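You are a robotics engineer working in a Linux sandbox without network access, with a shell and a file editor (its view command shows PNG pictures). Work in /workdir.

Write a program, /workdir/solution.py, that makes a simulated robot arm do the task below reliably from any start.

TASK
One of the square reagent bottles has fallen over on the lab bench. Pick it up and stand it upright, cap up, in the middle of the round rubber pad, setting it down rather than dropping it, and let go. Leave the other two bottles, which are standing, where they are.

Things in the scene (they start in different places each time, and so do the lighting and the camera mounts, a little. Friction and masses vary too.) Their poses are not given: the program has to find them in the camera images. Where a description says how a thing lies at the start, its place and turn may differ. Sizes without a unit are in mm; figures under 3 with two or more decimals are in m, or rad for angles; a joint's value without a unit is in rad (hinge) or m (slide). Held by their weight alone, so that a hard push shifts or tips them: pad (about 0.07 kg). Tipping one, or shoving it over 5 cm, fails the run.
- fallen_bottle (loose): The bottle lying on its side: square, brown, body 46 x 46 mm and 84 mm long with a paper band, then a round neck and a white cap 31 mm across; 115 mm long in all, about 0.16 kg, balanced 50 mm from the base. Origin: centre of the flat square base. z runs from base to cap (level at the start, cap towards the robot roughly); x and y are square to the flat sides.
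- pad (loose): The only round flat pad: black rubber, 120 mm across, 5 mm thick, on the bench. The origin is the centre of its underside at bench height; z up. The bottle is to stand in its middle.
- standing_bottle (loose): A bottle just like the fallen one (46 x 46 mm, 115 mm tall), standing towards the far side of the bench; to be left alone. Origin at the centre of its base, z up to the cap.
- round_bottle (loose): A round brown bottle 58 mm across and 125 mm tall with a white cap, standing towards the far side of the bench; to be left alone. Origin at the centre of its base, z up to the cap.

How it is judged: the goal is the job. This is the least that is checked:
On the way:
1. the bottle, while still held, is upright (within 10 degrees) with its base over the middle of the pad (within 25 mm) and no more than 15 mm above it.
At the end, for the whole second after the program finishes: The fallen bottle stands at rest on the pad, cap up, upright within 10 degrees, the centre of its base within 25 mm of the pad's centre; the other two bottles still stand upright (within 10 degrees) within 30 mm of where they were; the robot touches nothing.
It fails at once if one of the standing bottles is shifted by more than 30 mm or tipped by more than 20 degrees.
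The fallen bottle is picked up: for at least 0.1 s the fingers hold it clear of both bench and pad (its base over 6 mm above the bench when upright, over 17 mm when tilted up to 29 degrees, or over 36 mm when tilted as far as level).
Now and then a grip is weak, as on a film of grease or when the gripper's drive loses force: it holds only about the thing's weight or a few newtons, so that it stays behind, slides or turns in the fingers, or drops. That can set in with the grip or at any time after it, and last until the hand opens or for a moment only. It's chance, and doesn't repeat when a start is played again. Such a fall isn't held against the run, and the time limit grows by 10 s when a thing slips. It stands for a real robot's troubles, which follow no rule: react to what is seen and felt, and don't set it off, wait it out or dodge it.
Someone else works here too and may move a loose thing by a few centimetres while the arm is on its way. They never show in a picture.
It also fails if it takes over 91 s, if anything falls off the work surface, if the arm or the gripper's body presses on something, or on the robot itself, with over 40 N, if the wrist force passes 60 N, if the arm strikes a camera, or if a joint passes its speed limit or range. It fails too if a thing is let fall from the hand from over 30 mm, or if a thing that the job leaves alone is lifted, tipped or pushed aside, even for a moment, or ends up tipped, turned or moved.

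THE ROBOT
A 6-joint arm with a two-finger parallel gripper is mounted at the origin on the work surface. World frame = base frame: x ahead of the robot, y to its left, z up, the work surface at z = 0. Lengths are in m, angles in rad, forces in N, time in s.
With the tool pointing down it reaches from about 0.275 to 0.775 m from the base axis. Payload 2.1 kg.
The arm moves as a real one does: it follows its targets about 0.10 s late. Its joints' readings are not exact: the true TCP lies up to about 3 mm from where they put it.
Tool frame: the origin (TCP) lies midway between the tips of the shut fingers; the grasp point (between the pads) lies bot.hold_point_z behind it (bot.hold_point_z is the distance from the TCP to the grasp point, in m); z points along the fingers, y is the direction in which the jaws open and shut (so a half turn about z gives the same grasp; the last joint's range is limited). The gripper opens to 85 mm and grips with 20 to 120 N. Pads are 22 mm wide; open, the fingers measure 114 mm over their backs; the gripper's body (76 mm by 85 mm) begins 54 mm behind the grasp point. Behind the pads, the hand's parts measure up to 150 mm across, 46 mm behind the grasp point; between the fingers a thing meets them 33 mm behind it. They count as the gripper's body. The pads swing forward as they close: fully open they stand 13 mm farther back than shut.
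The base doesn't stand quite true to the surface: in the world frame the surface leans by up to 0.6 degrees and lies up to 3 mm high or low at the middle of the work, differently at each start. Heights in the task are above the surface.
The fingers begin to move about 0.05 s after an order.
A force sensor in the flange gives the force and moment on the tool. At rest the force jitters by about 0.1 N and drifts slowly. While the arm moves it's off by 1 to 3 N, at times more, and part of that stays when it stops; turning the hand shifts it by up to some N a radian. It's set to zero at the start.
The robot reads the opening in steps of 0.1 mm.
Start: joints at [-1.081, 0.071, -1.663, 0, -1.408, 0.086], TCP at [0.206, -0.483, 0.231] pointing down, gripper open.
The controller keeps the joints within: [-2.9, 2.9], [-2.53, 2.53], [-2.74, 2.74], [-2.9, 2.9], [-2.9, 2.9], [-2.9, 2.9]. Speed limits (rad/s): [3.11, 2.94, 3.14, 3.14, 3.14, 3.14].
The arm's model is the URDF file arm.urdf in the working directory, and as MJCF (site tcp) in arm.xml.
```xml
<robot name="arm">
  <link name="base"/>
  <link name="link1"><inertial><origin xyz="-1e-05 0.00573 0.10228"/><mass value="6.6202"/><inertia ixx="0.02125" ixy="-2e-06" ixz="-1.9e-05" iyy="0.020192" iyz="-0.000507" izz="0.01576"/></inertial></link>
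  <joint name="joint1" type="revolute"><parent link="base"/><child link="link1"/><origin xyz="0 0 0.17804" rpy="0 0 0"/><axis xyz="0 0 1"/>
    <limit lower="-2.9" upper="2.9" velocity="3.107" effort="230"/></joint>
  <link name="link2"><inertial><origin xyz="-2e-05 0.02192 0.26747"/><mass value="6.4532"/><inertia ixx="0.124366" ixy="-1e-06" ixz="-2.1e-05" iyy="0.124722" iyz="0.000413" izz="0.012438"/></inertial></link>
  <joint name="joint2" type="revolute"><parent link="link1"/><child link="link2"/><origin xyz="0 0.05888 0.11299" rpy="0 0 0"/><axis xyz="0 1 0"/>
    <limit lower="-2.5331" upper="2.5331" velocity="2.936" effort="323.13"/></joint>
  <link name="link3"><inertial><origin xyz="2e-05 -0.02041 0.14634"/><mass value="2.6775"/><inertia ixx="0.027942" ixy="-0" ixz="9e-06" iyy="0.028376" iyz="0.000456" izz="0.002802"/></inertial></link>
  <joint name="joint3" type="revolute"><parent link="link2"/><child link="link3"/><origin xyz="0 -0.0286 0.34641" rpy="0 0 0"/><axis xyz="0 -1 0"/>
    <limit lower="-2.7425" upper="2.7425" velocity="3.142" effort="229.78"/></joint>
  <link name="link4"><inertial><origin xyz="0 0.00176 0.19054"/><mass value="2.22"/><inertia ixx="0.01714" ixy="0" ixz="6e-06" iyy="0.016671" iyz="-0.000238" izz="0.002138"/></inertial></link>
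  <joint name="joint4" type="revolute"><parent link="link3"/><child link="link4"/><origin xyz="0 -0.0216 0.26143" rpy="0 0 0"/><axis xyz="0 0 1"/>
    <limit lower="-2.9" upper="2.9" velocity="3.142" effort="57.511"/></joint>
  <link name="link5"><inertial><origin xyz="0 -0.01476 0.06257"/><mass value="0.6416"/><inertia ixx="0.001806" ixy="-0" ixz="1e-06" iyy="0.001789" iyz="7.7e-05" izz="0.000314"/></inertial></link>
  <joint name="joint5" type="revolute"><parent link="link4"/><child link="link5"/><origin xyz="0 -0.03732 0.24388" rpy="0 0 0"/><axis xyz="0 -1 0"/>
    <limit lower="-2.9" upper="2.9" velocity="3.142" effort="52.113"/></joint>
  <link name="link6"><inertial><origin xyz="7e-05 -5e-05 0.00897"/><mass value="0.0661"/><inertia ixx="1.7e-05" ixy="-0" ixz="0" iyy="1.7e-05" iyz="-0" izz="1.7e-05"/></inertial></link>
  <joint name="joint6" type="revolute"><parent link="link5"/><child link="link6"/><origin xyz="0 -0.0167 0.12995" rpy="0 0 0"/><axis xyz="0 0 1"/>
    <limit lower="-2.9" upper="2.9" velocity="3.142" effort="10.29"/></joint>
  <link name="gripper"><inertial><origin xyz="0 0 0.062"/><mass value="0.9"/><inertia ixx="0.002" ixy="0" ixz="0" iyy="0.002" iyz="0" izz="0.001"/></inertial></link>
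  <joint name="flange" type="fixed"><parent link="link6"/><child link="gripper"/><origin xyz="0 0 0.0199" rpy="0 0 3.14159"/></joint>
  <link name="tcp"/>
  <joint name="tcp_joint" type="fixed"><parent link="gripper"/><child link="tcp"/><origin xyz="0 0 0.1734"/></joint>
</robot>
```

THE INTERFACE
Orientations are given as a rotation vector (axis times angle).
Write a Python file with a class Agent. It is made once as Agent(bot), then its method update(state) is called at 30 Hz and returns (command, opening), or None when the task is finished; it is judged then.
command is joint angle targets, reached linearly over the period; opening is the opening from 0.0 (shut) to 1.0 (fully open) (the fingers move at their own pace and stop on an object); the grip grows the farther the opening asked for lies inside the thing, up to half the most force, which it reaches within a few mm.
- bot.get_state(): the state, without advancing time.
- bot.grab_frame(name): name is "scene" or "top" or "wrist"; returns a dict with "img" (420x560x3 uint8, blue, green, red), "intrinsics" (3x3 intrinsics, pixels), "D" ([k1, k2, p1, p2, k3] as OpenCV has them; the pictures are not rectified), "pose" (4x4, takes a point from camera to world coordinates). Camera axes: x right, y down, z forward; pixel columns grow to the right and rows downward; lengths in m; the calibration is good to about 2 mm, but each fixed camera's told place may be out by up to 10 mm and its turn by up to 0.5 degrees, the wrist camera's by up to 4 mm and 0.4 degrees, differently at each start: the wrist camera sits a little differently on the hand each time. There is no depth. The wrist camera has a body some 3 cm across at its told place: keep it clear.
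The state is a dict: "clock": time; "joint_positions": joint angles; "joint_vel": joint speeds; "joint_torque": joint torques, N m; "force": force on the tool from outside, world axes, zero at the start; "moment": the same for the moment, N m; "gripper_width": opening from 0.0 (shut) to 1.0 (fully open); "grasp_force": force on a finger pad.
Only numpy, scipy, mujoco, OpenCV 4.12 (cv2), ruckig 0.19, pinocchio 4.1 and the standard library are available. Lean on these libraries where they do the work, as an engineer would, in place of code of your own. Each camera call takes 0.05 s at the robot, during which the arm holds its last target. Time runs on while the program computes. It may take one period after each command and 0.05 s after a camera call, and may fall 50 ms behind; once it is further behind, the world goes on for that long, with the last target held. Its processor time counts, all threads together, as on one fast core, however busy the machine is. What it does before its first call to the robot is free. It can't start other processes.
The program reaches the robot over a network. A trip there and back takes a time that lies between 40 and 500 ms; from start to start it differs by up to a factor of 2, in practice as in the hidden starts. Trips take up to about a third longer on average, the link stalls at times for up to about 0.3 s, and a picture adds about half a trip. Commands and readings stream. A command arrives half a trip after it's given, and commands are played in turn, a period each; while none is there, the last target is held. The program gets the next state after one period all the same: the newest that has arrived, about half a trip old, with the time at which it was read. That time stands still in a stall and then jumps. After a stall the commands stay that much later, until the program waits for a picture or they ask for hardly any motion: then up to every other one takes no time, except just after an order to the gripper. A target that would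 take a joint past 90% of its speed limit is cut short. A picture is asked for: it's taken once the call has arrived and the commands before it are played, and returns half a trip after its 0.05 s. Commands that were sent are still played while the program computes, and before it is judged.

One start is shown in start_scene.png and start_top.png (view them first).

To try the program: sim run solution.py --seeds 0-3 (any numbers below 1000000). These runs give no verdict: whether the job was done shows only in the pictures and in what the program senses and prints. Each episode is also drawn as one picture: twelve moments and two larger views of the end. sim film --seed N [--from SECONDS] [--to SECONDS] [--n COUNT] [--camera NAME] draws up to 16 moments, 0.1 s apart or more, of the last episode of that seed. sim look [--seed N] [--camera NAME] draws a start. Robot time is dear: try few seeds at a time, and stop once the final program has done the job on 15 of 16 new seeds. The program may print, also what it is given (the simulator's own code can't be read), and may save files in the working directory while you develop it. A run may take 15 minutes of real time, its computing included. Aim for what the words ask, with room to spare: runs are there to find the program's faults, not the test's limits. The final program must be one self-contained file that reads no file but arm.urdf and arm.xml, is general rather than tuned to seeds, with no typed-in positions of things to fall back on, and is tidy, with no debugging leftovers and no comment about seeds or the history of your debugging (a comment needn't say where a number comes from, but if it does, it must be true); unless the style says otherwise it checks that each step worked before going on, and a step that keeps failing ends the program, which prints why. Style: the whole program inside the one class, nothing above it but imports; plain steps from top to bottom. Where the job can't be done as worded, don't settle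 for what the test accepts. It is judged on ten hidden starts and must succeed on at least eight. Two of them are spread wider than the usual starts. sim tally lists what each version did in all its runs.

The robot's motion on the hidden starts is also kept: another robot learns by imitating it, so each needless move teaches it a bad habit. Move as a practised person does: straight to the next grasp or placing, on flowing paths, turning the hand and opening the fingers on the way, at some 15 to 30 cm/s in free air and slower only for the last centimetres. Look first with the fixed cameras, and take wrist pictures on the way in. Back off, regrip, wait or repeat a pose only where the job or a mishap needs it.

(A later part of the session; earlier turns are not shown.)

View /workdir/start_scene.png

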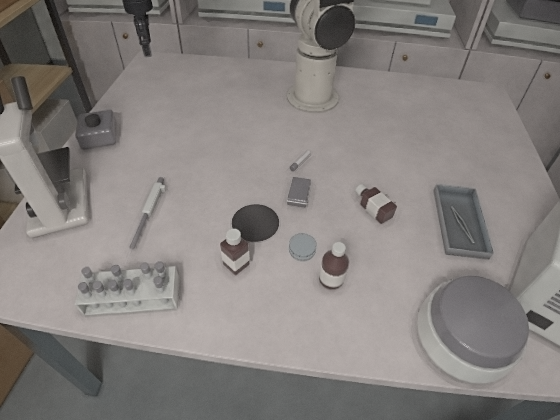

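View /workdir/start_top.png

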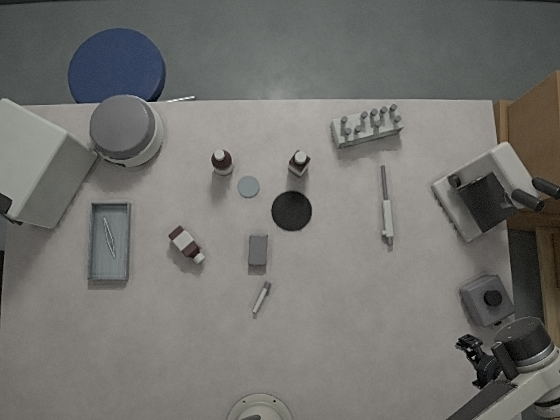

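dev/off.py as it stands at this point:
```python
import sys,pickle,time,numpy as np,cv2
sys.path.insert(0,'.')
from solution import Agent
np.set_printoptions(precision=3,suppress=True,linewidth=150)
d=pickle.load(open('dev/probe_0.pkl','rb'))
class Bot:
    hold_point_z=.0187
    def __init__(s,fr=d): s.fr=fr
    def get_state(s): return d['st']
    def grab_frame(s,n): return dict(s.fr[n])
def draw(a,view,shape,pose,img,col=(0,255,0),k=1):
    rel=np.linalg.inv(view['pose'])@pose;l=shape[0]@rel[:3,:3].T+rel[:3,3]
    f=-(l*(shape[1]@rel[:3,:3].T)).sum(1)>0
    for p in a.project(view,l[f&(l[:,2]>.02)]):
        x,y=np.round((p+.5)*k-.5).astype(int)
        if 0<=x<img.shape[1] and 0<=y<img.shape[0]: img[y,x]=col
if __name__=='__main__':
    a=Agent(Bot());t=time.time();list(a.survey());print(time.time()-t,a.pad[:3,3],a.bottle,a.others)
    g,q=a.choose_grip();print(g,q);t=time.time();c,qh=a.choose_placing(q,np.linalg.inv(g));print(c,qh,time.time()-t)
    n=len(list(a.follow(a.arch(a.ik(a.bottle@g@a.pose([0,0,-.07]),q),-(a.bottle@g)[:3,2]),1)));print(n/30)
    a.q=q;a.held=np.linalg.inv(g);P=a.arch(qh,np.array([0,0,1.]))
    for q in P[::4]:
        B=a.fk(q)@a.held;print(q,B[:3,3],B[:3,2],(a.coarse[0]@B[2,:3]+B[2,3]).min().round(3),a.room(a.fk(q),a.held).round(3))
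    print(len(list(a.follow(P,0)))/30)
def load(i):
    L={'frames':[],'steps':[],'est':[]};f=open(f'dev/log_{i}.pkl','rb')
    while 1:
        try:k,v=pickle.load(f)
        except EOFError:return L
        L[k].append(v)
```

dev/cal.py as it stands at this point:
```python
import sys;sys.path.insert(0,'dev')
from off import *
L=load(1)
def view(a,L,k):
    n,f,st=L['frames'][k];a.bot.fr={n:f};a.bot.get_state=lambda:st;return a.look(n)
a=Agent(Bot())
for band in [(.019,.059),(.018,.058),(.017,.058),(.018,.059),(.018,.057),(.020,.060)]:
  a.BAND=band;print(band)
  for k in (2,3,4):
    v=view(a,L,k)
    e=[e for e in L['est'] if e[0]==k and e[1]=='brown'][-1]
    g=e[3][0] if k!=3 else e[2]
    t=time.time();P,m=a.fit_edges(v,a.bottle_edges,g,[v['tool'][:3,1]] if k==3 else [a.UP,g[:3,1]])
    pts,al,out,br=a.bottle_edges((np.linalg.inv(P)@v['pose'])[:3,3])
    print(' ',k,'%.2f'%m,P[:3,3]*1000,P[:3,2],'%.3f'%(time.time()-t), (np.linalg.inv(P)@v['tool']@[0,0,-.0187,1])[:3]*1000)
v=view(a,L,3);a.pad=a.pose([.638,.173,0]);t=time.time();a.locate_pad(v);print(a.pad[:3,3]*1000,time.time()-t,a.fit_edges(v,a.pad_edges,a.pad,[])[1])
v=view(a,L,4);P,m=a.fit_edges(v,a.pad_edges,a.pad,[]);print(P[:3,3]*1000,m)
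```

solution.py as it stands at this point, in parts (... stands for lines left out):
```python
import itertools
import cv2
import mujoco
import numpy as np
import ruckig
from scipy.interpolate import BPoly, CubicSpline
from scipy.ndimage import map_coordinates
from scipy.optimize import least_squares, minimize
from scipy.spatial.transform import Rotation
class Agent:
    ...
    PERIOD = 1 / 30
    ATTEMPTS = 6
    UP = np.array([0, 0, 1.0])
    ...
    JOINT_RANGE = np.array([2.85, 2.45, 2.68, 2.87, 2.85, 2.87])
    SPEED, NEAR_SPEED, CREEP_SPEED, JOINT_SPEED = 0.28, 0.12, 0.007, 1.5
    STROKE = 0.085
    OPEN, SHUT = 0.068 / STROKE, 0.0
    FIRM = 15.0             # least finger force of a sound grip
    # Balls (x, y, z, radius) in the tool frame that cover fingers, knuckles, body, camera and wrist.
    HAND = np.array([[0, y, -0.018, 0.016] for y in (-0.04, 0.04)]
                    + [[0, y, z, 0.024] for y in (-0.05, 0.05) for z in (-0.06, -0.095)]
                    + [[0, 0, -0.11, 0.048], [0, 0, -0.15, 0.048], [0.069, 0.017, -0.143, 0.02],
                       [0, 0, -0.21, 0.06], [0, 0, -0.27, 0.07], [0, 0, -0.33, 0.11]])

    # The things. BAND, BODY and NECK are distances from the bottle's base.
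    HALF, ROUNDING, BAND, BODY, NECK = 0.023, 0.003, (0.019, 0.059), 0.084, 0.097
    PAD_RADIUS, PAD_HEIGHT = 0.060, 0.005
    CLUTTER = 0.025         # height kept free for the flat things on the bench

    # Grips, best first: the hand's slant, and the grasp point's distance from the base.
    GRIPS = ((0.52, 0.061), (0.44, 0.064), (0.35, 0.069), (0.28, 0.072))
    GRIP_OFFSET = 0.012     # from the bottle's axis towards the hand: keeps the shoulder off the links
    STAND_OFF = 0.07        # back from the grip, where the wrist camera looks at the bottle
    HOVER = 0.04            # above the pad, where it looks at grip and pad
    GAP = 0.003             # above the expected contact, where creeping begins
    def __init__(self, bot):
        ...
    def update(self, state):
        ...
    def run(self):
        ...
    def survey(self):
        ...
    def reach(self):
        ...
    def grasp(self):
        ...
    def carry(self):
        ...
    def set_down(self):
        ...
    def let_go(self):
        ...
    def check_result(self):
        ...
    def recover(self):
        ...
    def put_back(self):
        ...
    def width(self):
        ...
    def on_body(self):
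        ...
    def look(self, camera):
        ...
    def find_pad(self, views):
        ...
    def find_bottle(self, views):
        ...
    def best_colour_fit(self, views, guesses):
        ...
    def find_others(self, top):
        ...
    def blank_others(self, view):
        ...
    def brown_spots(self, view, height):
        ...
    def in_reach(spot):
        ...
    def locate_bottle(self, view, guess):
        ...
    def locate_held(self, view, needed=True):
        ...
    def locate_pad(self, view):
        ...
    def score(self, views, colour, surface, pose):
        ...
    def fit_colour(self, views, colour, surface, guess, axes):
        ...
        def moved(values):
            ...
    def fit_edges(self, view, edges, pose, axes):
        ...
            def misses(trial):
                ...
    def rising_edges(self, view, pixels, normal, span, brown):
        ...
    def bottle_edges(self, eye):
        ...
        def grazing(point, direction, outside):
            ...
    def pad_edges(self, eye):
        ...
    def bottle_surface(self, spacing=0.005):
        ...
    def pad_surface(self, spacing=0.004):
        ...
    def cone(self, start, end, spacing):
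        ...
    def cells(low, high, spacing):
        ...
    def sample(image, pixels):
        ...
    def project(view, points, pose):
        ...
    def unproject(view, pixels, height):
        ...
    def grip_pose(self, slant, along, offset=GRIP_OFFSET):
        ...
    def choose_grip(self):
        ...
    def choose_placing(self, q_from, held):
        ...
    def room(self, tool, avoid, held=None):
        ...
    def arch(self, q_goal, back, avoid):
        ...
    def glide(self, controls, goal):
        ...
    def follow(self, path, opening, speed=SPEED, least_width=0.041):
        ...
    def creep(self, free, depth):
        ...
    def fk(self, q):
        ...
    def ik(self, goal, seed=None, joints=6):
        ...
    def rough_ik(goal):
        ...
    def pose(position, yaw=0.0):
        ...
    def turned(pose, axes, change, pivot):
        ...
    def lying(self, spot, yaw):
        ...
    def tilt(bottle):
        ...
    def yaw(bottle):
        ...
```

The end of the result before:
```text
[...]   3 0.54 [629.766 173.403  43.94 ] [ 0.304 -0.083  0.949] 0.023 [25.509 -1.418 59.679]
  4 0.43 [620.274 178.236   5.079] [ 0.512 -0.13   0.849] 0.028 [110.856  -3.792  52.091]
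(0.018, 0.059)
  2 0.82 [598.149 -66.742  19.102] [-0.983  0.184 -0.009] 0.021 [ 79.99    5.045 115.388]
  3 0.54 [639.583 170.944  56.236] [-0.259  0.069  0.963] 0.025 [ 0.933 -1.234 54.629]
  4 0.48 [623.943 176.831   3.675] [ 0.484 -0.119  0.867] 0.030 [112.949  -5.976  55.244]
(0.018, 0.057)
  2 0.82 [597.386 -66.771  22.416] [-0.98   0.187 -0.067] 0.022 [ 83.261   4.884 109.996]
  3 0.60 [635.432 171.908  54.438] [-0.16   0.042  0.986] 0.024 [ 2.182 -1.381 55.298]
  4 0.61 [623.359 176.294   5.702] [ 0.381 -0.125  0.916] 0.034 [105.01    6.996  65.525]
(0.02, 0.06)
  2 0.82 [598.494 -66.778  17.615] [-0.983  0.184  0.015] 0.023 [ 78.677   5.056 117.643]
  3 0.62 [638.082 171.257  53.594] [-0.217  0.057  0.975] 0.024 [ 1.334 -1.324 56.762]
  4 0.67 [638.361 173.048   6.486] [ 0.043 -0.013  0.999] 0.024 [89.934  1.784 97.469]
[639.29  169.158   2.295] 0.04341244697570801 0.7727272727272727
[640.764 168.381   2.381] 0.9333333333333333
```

```bash
cd /workdir; cat > dev/cal.py <<'E'
import sys;sys.path.insert(0,'dev')
from off import *
from scipy.optimize import least_squares
L=load(1)
def view(a,L,k):
    n,f,st=L['frames'][k];a.bot.fr={n:f};a.bot.get_state=lambda:st;return a.look(n)
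a=Agent(Bot())
def edges(p):
    d=np.gradient(p);return [(round(i+ (d[i+1]-d[i-1])/(2*(2*d[i]-d[i-1]-d[i+1])),2),round(float(d[i]),2)) for i in range(1,len(d)-1) if abs(d[i])>.04 and abs(d[i])>=abs(d[i-1]) and abs(d[i])>abs(d[i+1])]
for k,c in ((2,262),(3,225),(4,247)):
    v=view(a,L,k);print(k,'col',[(float(x),y) for x,y in edges(v['bright'][:,c-5:c+5].mean(1))])
    # intersect with planes
    e=[e for e in L['est'] if e[0]==k and e[1]=='brown'][-1]
    for r in {2:(105,120,200,228),3:(145,175,310),4:(120,210,238)}[k]: print('  row',r,[(float(x),y) for x,y in edges(v['bright'][r-1:r+2].mean(0)) if 130<x<320])
    print(v['intrinsics'],v['pose'])
E
python3 dev/cal.py
```

```text
2 col [(93.91999816894531, -0.23), (124.98999786376953, 0.25), (191.32000732421875, -0.25), (264.989990234375, 0.24), (299.760009765625, -0.04), (302.5199890136719, 0.05), (391.739990234375, -0.32)]
  row 105 [(135.83999633789062, 0.09), (140.0399932861328, -0.1), (143.25999450683594, 0.18), (226.1300048828125, -0.19), (305.989990234375, 0.27)]
  row 120 [(132.61000061035156, 0.06), (136.72000122070312, -0.08), (143.13999938964844, 0.13), (224.88999938964844, -0.18), (305.69000244140625, 0.24)]
  row 200 [(218.69000244140625, -0.17), (223.80999755859375, -0.06), (304.239990234375, 0.12)]
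  row 228 [(150.38999938964844, -0.04), (154.9600067138672, 0.07), (161.97999572753906, 0.07), (216.3699951171875, -0.16), (219.22000122070312, 0.07), (221.83999633789062, -0.09), (303.42999267578125, 0.13)]
[[385.295   0.    279.807]
 [  0.    385.295 209.991]
 [  0.      0.      1.   ]] [[-0.148 -0.959  0.241  0.479]
 [-0.989  0.144 -0.035 -0.057]
 [-0.001 -0.244 -0.97   0.239]
 [ 0.     0.     0.     1.   ]]
3 col [(134.7899932861328, -0.05), (184.4499969482422, 0.19), (296.3500061035156, -0.18), (392.25, -0.07)]
  row 145 [(168.1199951171875, -0.28), (292.760009765625, 0.27)]
  row 175 [(138.97999572753906, -0.1), (163.4499969482422, 0.1), (166.89999389648438, -0.08), (293.19000244140625, 0.28)]
  row 310 [(138.52000427246094, 0.13), (141.19000244140625, -0.33), (144.67999267578125, 0.05), (148.9600067138672, -0.08), (299.760009765625, 0.09), (316.95001220703125, -0.05)]
[[385.295   0.    279.807]
 [  0.    385.295 209.991]
 [  0.      0.      1.   ]] [[ 0.261  0.238  0.936  0.491]
 [ 0.965 -0.066 -0.253  0.23 ]
 [ 0.001  0.969 -0.247  0.11 ]
 [ 0.     0.     0.     1.   ]]
4 col [(52.560001373291016, -0.28), (61.31999969482422, 0.07), (90.97000122070312, -0.08), (130.88999938964844, 0.15), (201.42999267578125, -0.19), (243.55999755859375, 0.04), (263.9100036621094, -0.06), (271.4599914550781, 0.2), (303.6000061035156, 0.07), (306.4100036621094, -0.09), (391.6300048828125, -0.24)]
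  row 120 [(169.25, -0.08), (173.4499969482422, -0.09), (175.5500030517578, -0.07), (202.11000061035156, 0.1), (205.07000732421875, -0.1), (286.2699890136719, 0.08), (289.2300109863281, -0.09)]
  row 210 [(150.50999450683594, 0.04), (154.9199981689453, -0.1), (195.42999267578125, 0.09), (202.5800018310547, -0.2), (287.4100036621094, 0.18)]
  row 238 [(158.64999389648438, -0.11), (190.3699951171875, 0.08), (195.8699951171875, -0.06), (202.00999450683594, -0.12), (287.3800048828125, 0.18)]
[[385.295   0.    279.807]
 [  0.    385.295 209.991]
 [  0.      0.      1.   ]] [[ 0.258  0.054  0.965  0.425]
 [ 0.966 -0.016 -0.258  0.25 ]
 [ 0.001  0.998 -0.056  0.084]
 [ 0.     0.     0.     1.   ]]
```

```bash
cd /workdir; cat > dev/cal.py <<'E'
import sys;sys.path.insert(0,'dev')
from off import *
L=load(1)
def view(a,L,k):
    n,f,st=L['frames'][k];a.bot.fr={n:f};a.bot.get_state=lambda:st;return a.look(n)
a=Agent(Bot())
V={k:view(a,L,k) for k in (2,3,4)}
for band in [(b0,b1) for b0 in (.020,.021,.022) for b1 in (.058,.059,.060)]:
  a.BAND=band;print(band)
  for k in (2,3,4):
    v=V[k]
    e=[e for e in L['est'] if e[0]==k and e[1]=='brown'][-1]
    g=e[3][0] if k!=3 else e[2]
    t=time.time();P,m=a.fit_edges(v,a.bottle_edges,g,[v['tool'][:3,1]] if k==3 else [a.UP,g[:3,1]])
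    print(' ',k,'%.2f'%m,P[:3,3]*1000,P[:3,2], (np.linalg.inv(P)@v['tool']@[0,0,-.0187,1])[:3]*1000)
E
python3 dev/cal.py
```

```text
(0.02, 0.058)
  2 1.00 [597.775 -66.761  20.652] [-0.982  0.186 -0.038] [ 81.704   4.89  112.751]
  3 0.64 [633.089 172.57   51.684] [-0.106  0.027  0.994] [ 2.584 -1.353 57.557]
  4 0.68 [631.79  174.844   6.649] [ 0.152 -0.044  0.987] [93.625  2.171 87.581]
(0.02, 0.059)
  2 0.97 [598.087 -66.735  19.073] [-0.983  0.184 -0.01 ] [ 80.121   5.017 115.256]
  3 0.62 [635.691 171.821  52.301] [-0.155  0.041  0.987] [ 2.401 -1.4   57.438]
  4 0.71 [635.299 174.017   6.785] [ 0.083 -0.024  0.996] [90.657  1.251 93.661]
(0.02, 0.06)
  2 0.82 [598.494 -66.778  17.615] [-0.983  0.184  0.015] [ 78.677   5.056 117.643]
  3 0.62 [638.082 171.257  53.594] [-0.217  0.057  0.975] [ 1.334 -1.324 56.762]
  4 0.67 [638.361 173.048   6.486] [ 0.043 -0.013  0.999] [89.934  1.784 97.469]
(0.021, 0.058)
  2 0.91 [597.796 -66.774  20.818] [-0.982  0.186 -0.036] [ 81.345   4.933 112.92 ]
  3 0.56 [630.033 173.266  50.354] [-0.06   0.015  0.998] [ 2.083 -1.474 58.504]
  4 0.84 [632.235 174.881   7.063] [ 0.125 -0.036  0.991] [91.52   1.758 89.687]
(0.021, 0.059)
  2 1.00 [598.119 -66.73   19.288] [-0.983  0.184 -0.007] [ 79.599   5.09  115.497]
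  3 0.65 [632.999 172.528  50.398] [-0.096  0.025  0.995] [ 2.938 -1.417 58.801]
  4 0.88 [635.442 173.75    6.272] [ 0.106 -0.031  0.994] [93.143  1.764 91.938]
(0.021, 0.06)
  2 1.00 [598.47  -66.775  17.624] [-0.983  0.184  0.016] [ 78.536   5.069 117.706]
  3 0.60 [635.908 171.797  51.467] [-0.159  0.042  0.986] [ 2.246 -1.368 58.305]
  4 0.65 [638.572 172.9     6.385] [ 0.046 -0.014  0.999] [90.468  2.042 97.288]
(0.022, 0.058)
  2 0.80 [597.786 -66.758  20.669] [-0.982  0.186 -0.036] [ 81.49    4.92  112.904]
  3 0.41 [629.971 174.653  51.8  ] [-0.106  0.027  0.994] [-0.938 -0.149 57.055]
  4 0.74 [632.523 175.772   7.711] [ 0.09  -0.024  0.996] [88.054 -1.393 92.427]
(0.022, 0.059)
  2 0.80 [598.106 -66.724  19.246] [-0.983  0.184 -0.007] [ 79.618   5.096 115.499]
  3 0.55 [630.598 174.479  51.327] [-0.123  0.032  0.992] [-1.347 -0.155 57.582]
  4 0.86 [635.534 174.326   7.   ] [ 0.067 -0.019  0.998] [89.201  0.05  94.949]
(0.022, 0.06)
  2 0.94 [598.384 -66.768  17.989] [-0.983  0.183  0.02 ] [ 77.782   5.171 117.87 ]
  3 0.70 [633.496 172.463  49.826] [-0.11   0.028  0.994] [ 2.533 -1.352 59.462]
  4 0.80 [638.594 173.037   6.396] [ 0.047 -0.014  0.999] [90.586  1.7   97.159]
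```

```bash
cd /workdir; sim film --seed 2 --from 6.1 --to 12.4 --n 16 --camera wrist
```

View /workdir/pics/part_2_2.png

```text
picture: /workdir/pics/part_2_2.png
```

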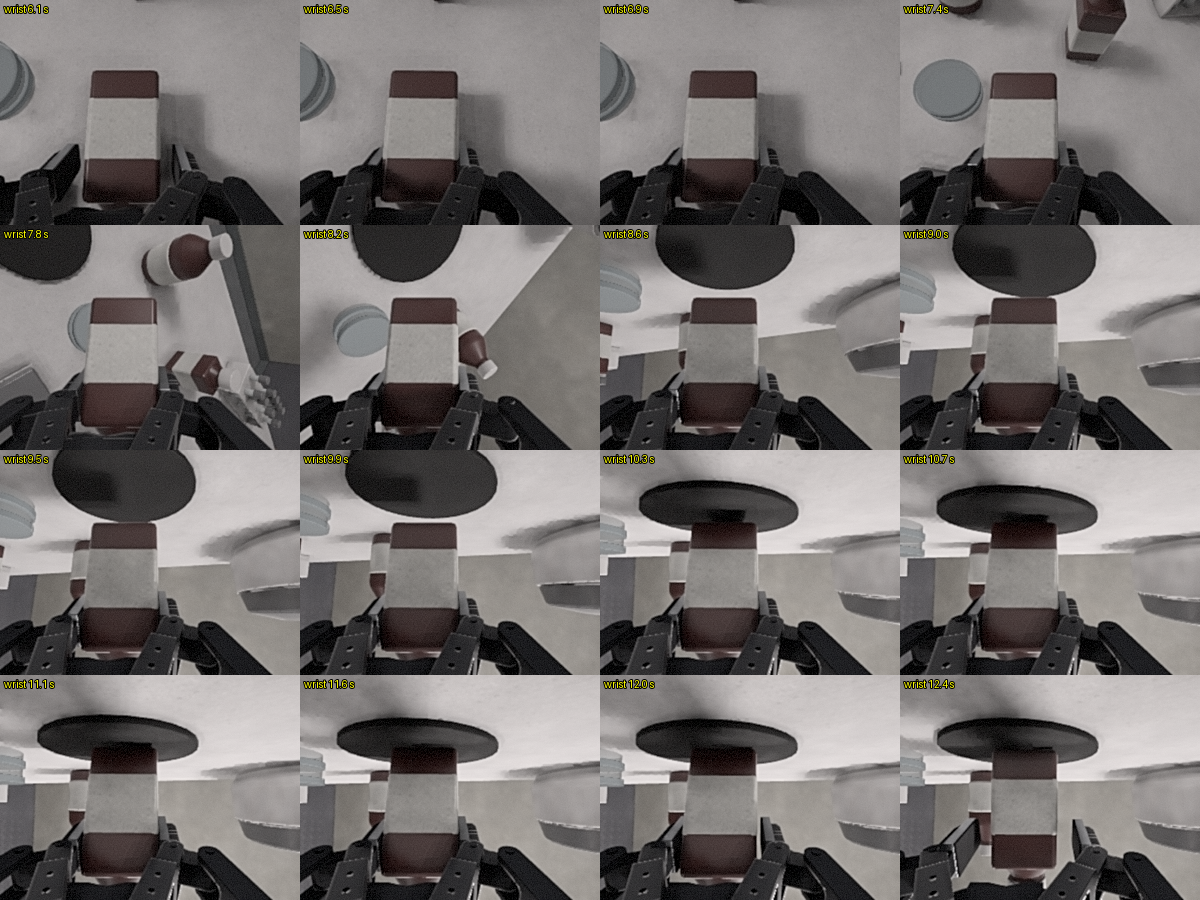

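```bash
cd /workdir; sed -i 's/(0.019, 0.059), 0.084/(0.021, 0.059), 0.084/' solution.py; mkdir -p dev/looks; for s in $(seq 100 129); do for c in top scene; do p=$(sim look --seed $s --camera $c | awk '{print $2}'); mv $p dev/looks/${s}_$c.png; done; done
cat > dev/surv.py <<'E'
import sys;sys.path.insert(0,'dev')
from off import *
ims=[]
for s in range(100,130):
    fr={n:dict(d[n],img=cv2.imread(f'dev/looks/{s}_{n}.png')) for n in ('top','scene')}
    a=Agent(Bot(fr));t=time.time()
    # the true camera poses are unknown here: align the scene camera on the pad first
    v=[a.look('top'),a.look('scene')]
    try:
        a.pad=a.find_pad([v[0],dict(v[0],pose=v[0]['pose'].copy())]);a.bottle,m=a.find_bottle(v[:1]);a.others=a.find_others(v[0])
    except RuntimeError as e: print(s,e);continue
    t=time.time()-t
    im=fr['top']['img'].copy()
    for p in a.project(v[0],a.glass[0][::3],a.bottle).astype(int): im[p[1],p[0]]=(0,255,0)
    for p in a.project(v[0],np.array([[0,0,.115]]),a.bottle).astype(int): cv2.circle(im,tuple(map(int,p)),2,(255,0,0),-1)
    for p in a.project(v[0],np.vstack([np.c_[a.others,np.full(len(a.others),.115)],a.pad[:3,3]]),np.eye(4)).astype(int): cv2.circle(im,tuple(map(int,p)),2,(0,0,255),-1)
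    ims.append(im[110:320,120:400])
    try:
        g,q=a.choose_grip();a.grip=g;P=a.arch(q,-a.fk(q)[:3,2],a.others);a.q=qg=a.ik(a.bottle@g,q);a.held=np.linalg.inv(g)
        c,qh=a.choose_placing(a.q,a.held);P=a.arch(qh,a.UP,a.others);tt=len(list(a.follow(P,0,least_width=0)))/30
        T=[a.fk(q)@a.held for q in P];low=[(a.glass[0]@B[2,:3]+B[2,3]).min() for B in T]
        print(s,'%.2f %.2fs'%(m,t),len(a.others),'bot',a.bottle[:2,3],'pad',a.pad[:2,3],'slant %.2f'%np.arcsin(-g[2,2]),qg.round(1),qh.round(1),'T %.1f room %.3f low %.3f'%(tt,min(a.room(a.fk(q),a.others,a.held) for q in P),min(low[8:])))
    except Exception as e: print(s,'ERR',repr(e),a.bottle[:2,3],a.pad[:2,3])
while len(ims)%6: ims.append(ims[0]*0)
cv2.imwrite('dev/m.png',np.vstack([np.hstack(ims[r:r+6]) for r in range(0,len(ims),6)]))
E
python3 dev/surv.py
```

View /workdir/dev/m.png

```text
100 0.89 0.07s 2 bot [ 0.56  -0.031] pad [0.625 0.335] slant 0.52 [-0.2  0.  -2.2  0.6 -0.6 -1.1] [ 0.2  0.4 -1.8  1.5 -0.7  1.1] T 2.6 room 0.062 low 0.045
101 0.85 0.07s 2 bot [0.607 0.19 ] pad [ 0.558 -0.169] slant 0.52 [ 0.7  0.3 -2.  -0.7 -0.7  1.7] [ 0.2  0.4 -2.  -1.2 -1.2 -0.8] T 2.8 room 0.045 low 0.045
102 0.81 0.06s 2 bot [ 0.633 -0.258] pad [0.464 0.18 ] slant 0.52 [-0.3  0.2 -2.1 -0.2 -0.3  0.3] [-0.2  0.2 -2.1  1.2 -1.2  0.9] T 2.4 room 0.089 low 0.045
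103 ERR RuntimeError('there is no clear path') [0.568 0.304] [ 0.54  -0.279]
104 ERR RuntimeError('there is no clear path') [ 0.451 -0.216] [0.586 0.201]
105 0.75 0.06s 2 bot [ 0.594 -0.274] pad [0.513 0.2  ] slant 0.52 [-0.5  0.2 -2.   0.5 -0.5 -1. ] [-0.1  0.3 -1.9  1.2 -1.2  1. ] T 2.6 room 0.114 low 0.045
106 ERR RuntimeError('there is no clear path') [0.629 0.243] [ 0.526 -0.1  ]
107 0.73 0.06s 2 bot [ 0.621 -0.295] pad [0.598 0.192] slant 0.52 [-0.6  0.4 -1.8  0.6 -0.7 -1.3] [-0.1  0.4 -1.8  1.3 -1.1  1. ] T 3.2 room 0.063 low 0.045
108 0.76 0.06s 2 bot [ 0.481 -0.291] pad [0.522 0.212] slant 0.52 [-0.8  0.2 -2.   0.7 -0.8 -1.6] [-0.1  0.3 -1.9  1.2 -1.2  1. ] T 2.9 room 0.144 low 0.045
109 ERR RuntimeError('there is no clear path') [0.442 0.325] [ 0.499 -0.169]
110 ERR RuntimeError('there is no clear path') [0.551 0.296] [ 0.628 -0.2  ]
111 0.78 0.06s 2 bot [ 0.567 -0.124] pad [0.549 0.201] slant 0.52 [-0.4  0.1 -2.2  0.6 -0.5 -1.1] [-0.1  0.2 -2.1  1.4 -0.9  1. ] T 2.5 room 0.045 low 0.045
112 0.80 0.06s 2 bot [ 0.638 -0.193] pad [0.483 0.291] slant 0.52 [-0.4  0.3 -2.   0.5 -0.5 -0.9] [ 0.1  0.4 -1.9  1.2 -1.2  1. ] T 2.7 room 0.100 low 0.045
113 0.82 0.06s 2 bot [ 0.54 -0.23] pad [0.461 0.14 ] slant 0.52 [-0.2  0.  -2.3 -0.7 -0.4  1.1] [-0.3  0.2 -2.   1.1 -1.3  0.9] T 2.3 room 0.157 low 0.045
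114 ERR RuntimeError('there is no clear path') [0.484 0.229] [ 0.486 -0.132]
115 0.66 0.06s 2 bot [0.633 0.155] pad [ 0.436 -0.231] slant 0.52 [ 0.5  0.2 -2.1 -0.7 -0.5  1.3] [ 0.1  0.3 -2.2 -1.1 -1.2 -0.7] T 2.5 room 0.060 low 0.045
116 0.91 0.06s 2 bot [ 0.509 -0.134] pad [0.458 0.223] slant 0.52 [-0.4 -0.1 -2.4  0.5 -0.5 -0.9] [-0.1  0.1 -2.2  1.3 -1.   1. ] T 2.4 room 0.124 low 0.045
117 0.76 0.06s 2 bot [ 0.618 -0.279] pad [0.495 0.246] slant 0.52 [-0.6  0.4 -1.8  0.6 -0.6 -1.2] [-0.   0.4 -1.9  1.1 -1.3  1. ] T 2.9 room 0.073 low 0.045
118 ERR RuntimeError('there is no clear path') [0.651 0.246] [ 0.665 -0.179]
119 0.83 0.07s 2 bot [ 0.545 -0.187] pad [0.555 0.249] slant 0.52 [-0.1  0.  -2.4 -0.8 -0.4  1.3] [-0.   0.3 -2.   1.3 -1.   1. ] T 2.5 room 0.066 low 0.045
120 0.82 0.07s 2 bot [ 0.524 -0.245] pad [0.644 0.237] slant 0.52 [-0.5 -0.  -2.3  0.4 -0.4 -0.6] [ 0.1  0.3 -2.   1.7 -0.5  1. ] T 2.7 room 0.040 low 0.045
121 0.85 0.06s 2 bot [ 0.59  -0.076] pad [0.498 0.234] slant 0.52 [-0.1  0.  -2.3  0.1 -0.3 -0.2] [-0.1  0.2 -2.1  1.3 -1.   1. ] T 2.1 room 0.072 low 0.045
122 0.65 0.07s 2 bot [ 0.694 -0.035] pad [0.56  0.181] slant 0.52 [ 0.1  0.3 -2.  -0.6 -0.4  1. ] [ 0.7  0.2 -2.3 -1.6 -0.9 -0.8] T 2.0 room -0.004 low 0.045
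123 ERR RuntimeError('there is no clear path') [0.584 0.054] [ 0.465 -0.075]
124 0.83 0.07s 2 bot [0.668 0.152] pad [ 0.523 -0.214] slant 0.52 [ 0.4  0.3 -2.1 -0.4 -0.3  0.6] [ 0.1  0.4 -2.1 -1.2 -1.2 -0.8] T 3.0 room 0.036 low 0.045
125 ERR RuntimeError('there is no clear path') [ 0.496 -0.035] [0.6   0.169]
126 0.82 0.06s 2 bot [ 0.482 -0.131] pad [0.466 0.262] slant 0.52 [-0.5 -0.1 -2.3  0.7 -0.7 -1.4] [-0.   0.2 -2.1  1.3 -1.1  1. ] T 2.6 room 0.162 low 0.045
127 0.77 0.07s 4 bot [ 0.633 -0.151] pad [0.445 0.254] slant 0.52 [-0.4  0.3 -1.9  0.6 -0.7 -1.3] [-0.   0.3 -2.   1.2 -1.3  0.9] T 2.7 room 0.048 low 0.045
128 ERR RuntimeError('there is no clear path') [0.497 0.324] [ 0.572 -0.084]
129 ERR RuntimeError('there is no clear path') [0.479 0.281] [ 0.61  -0.137]
```

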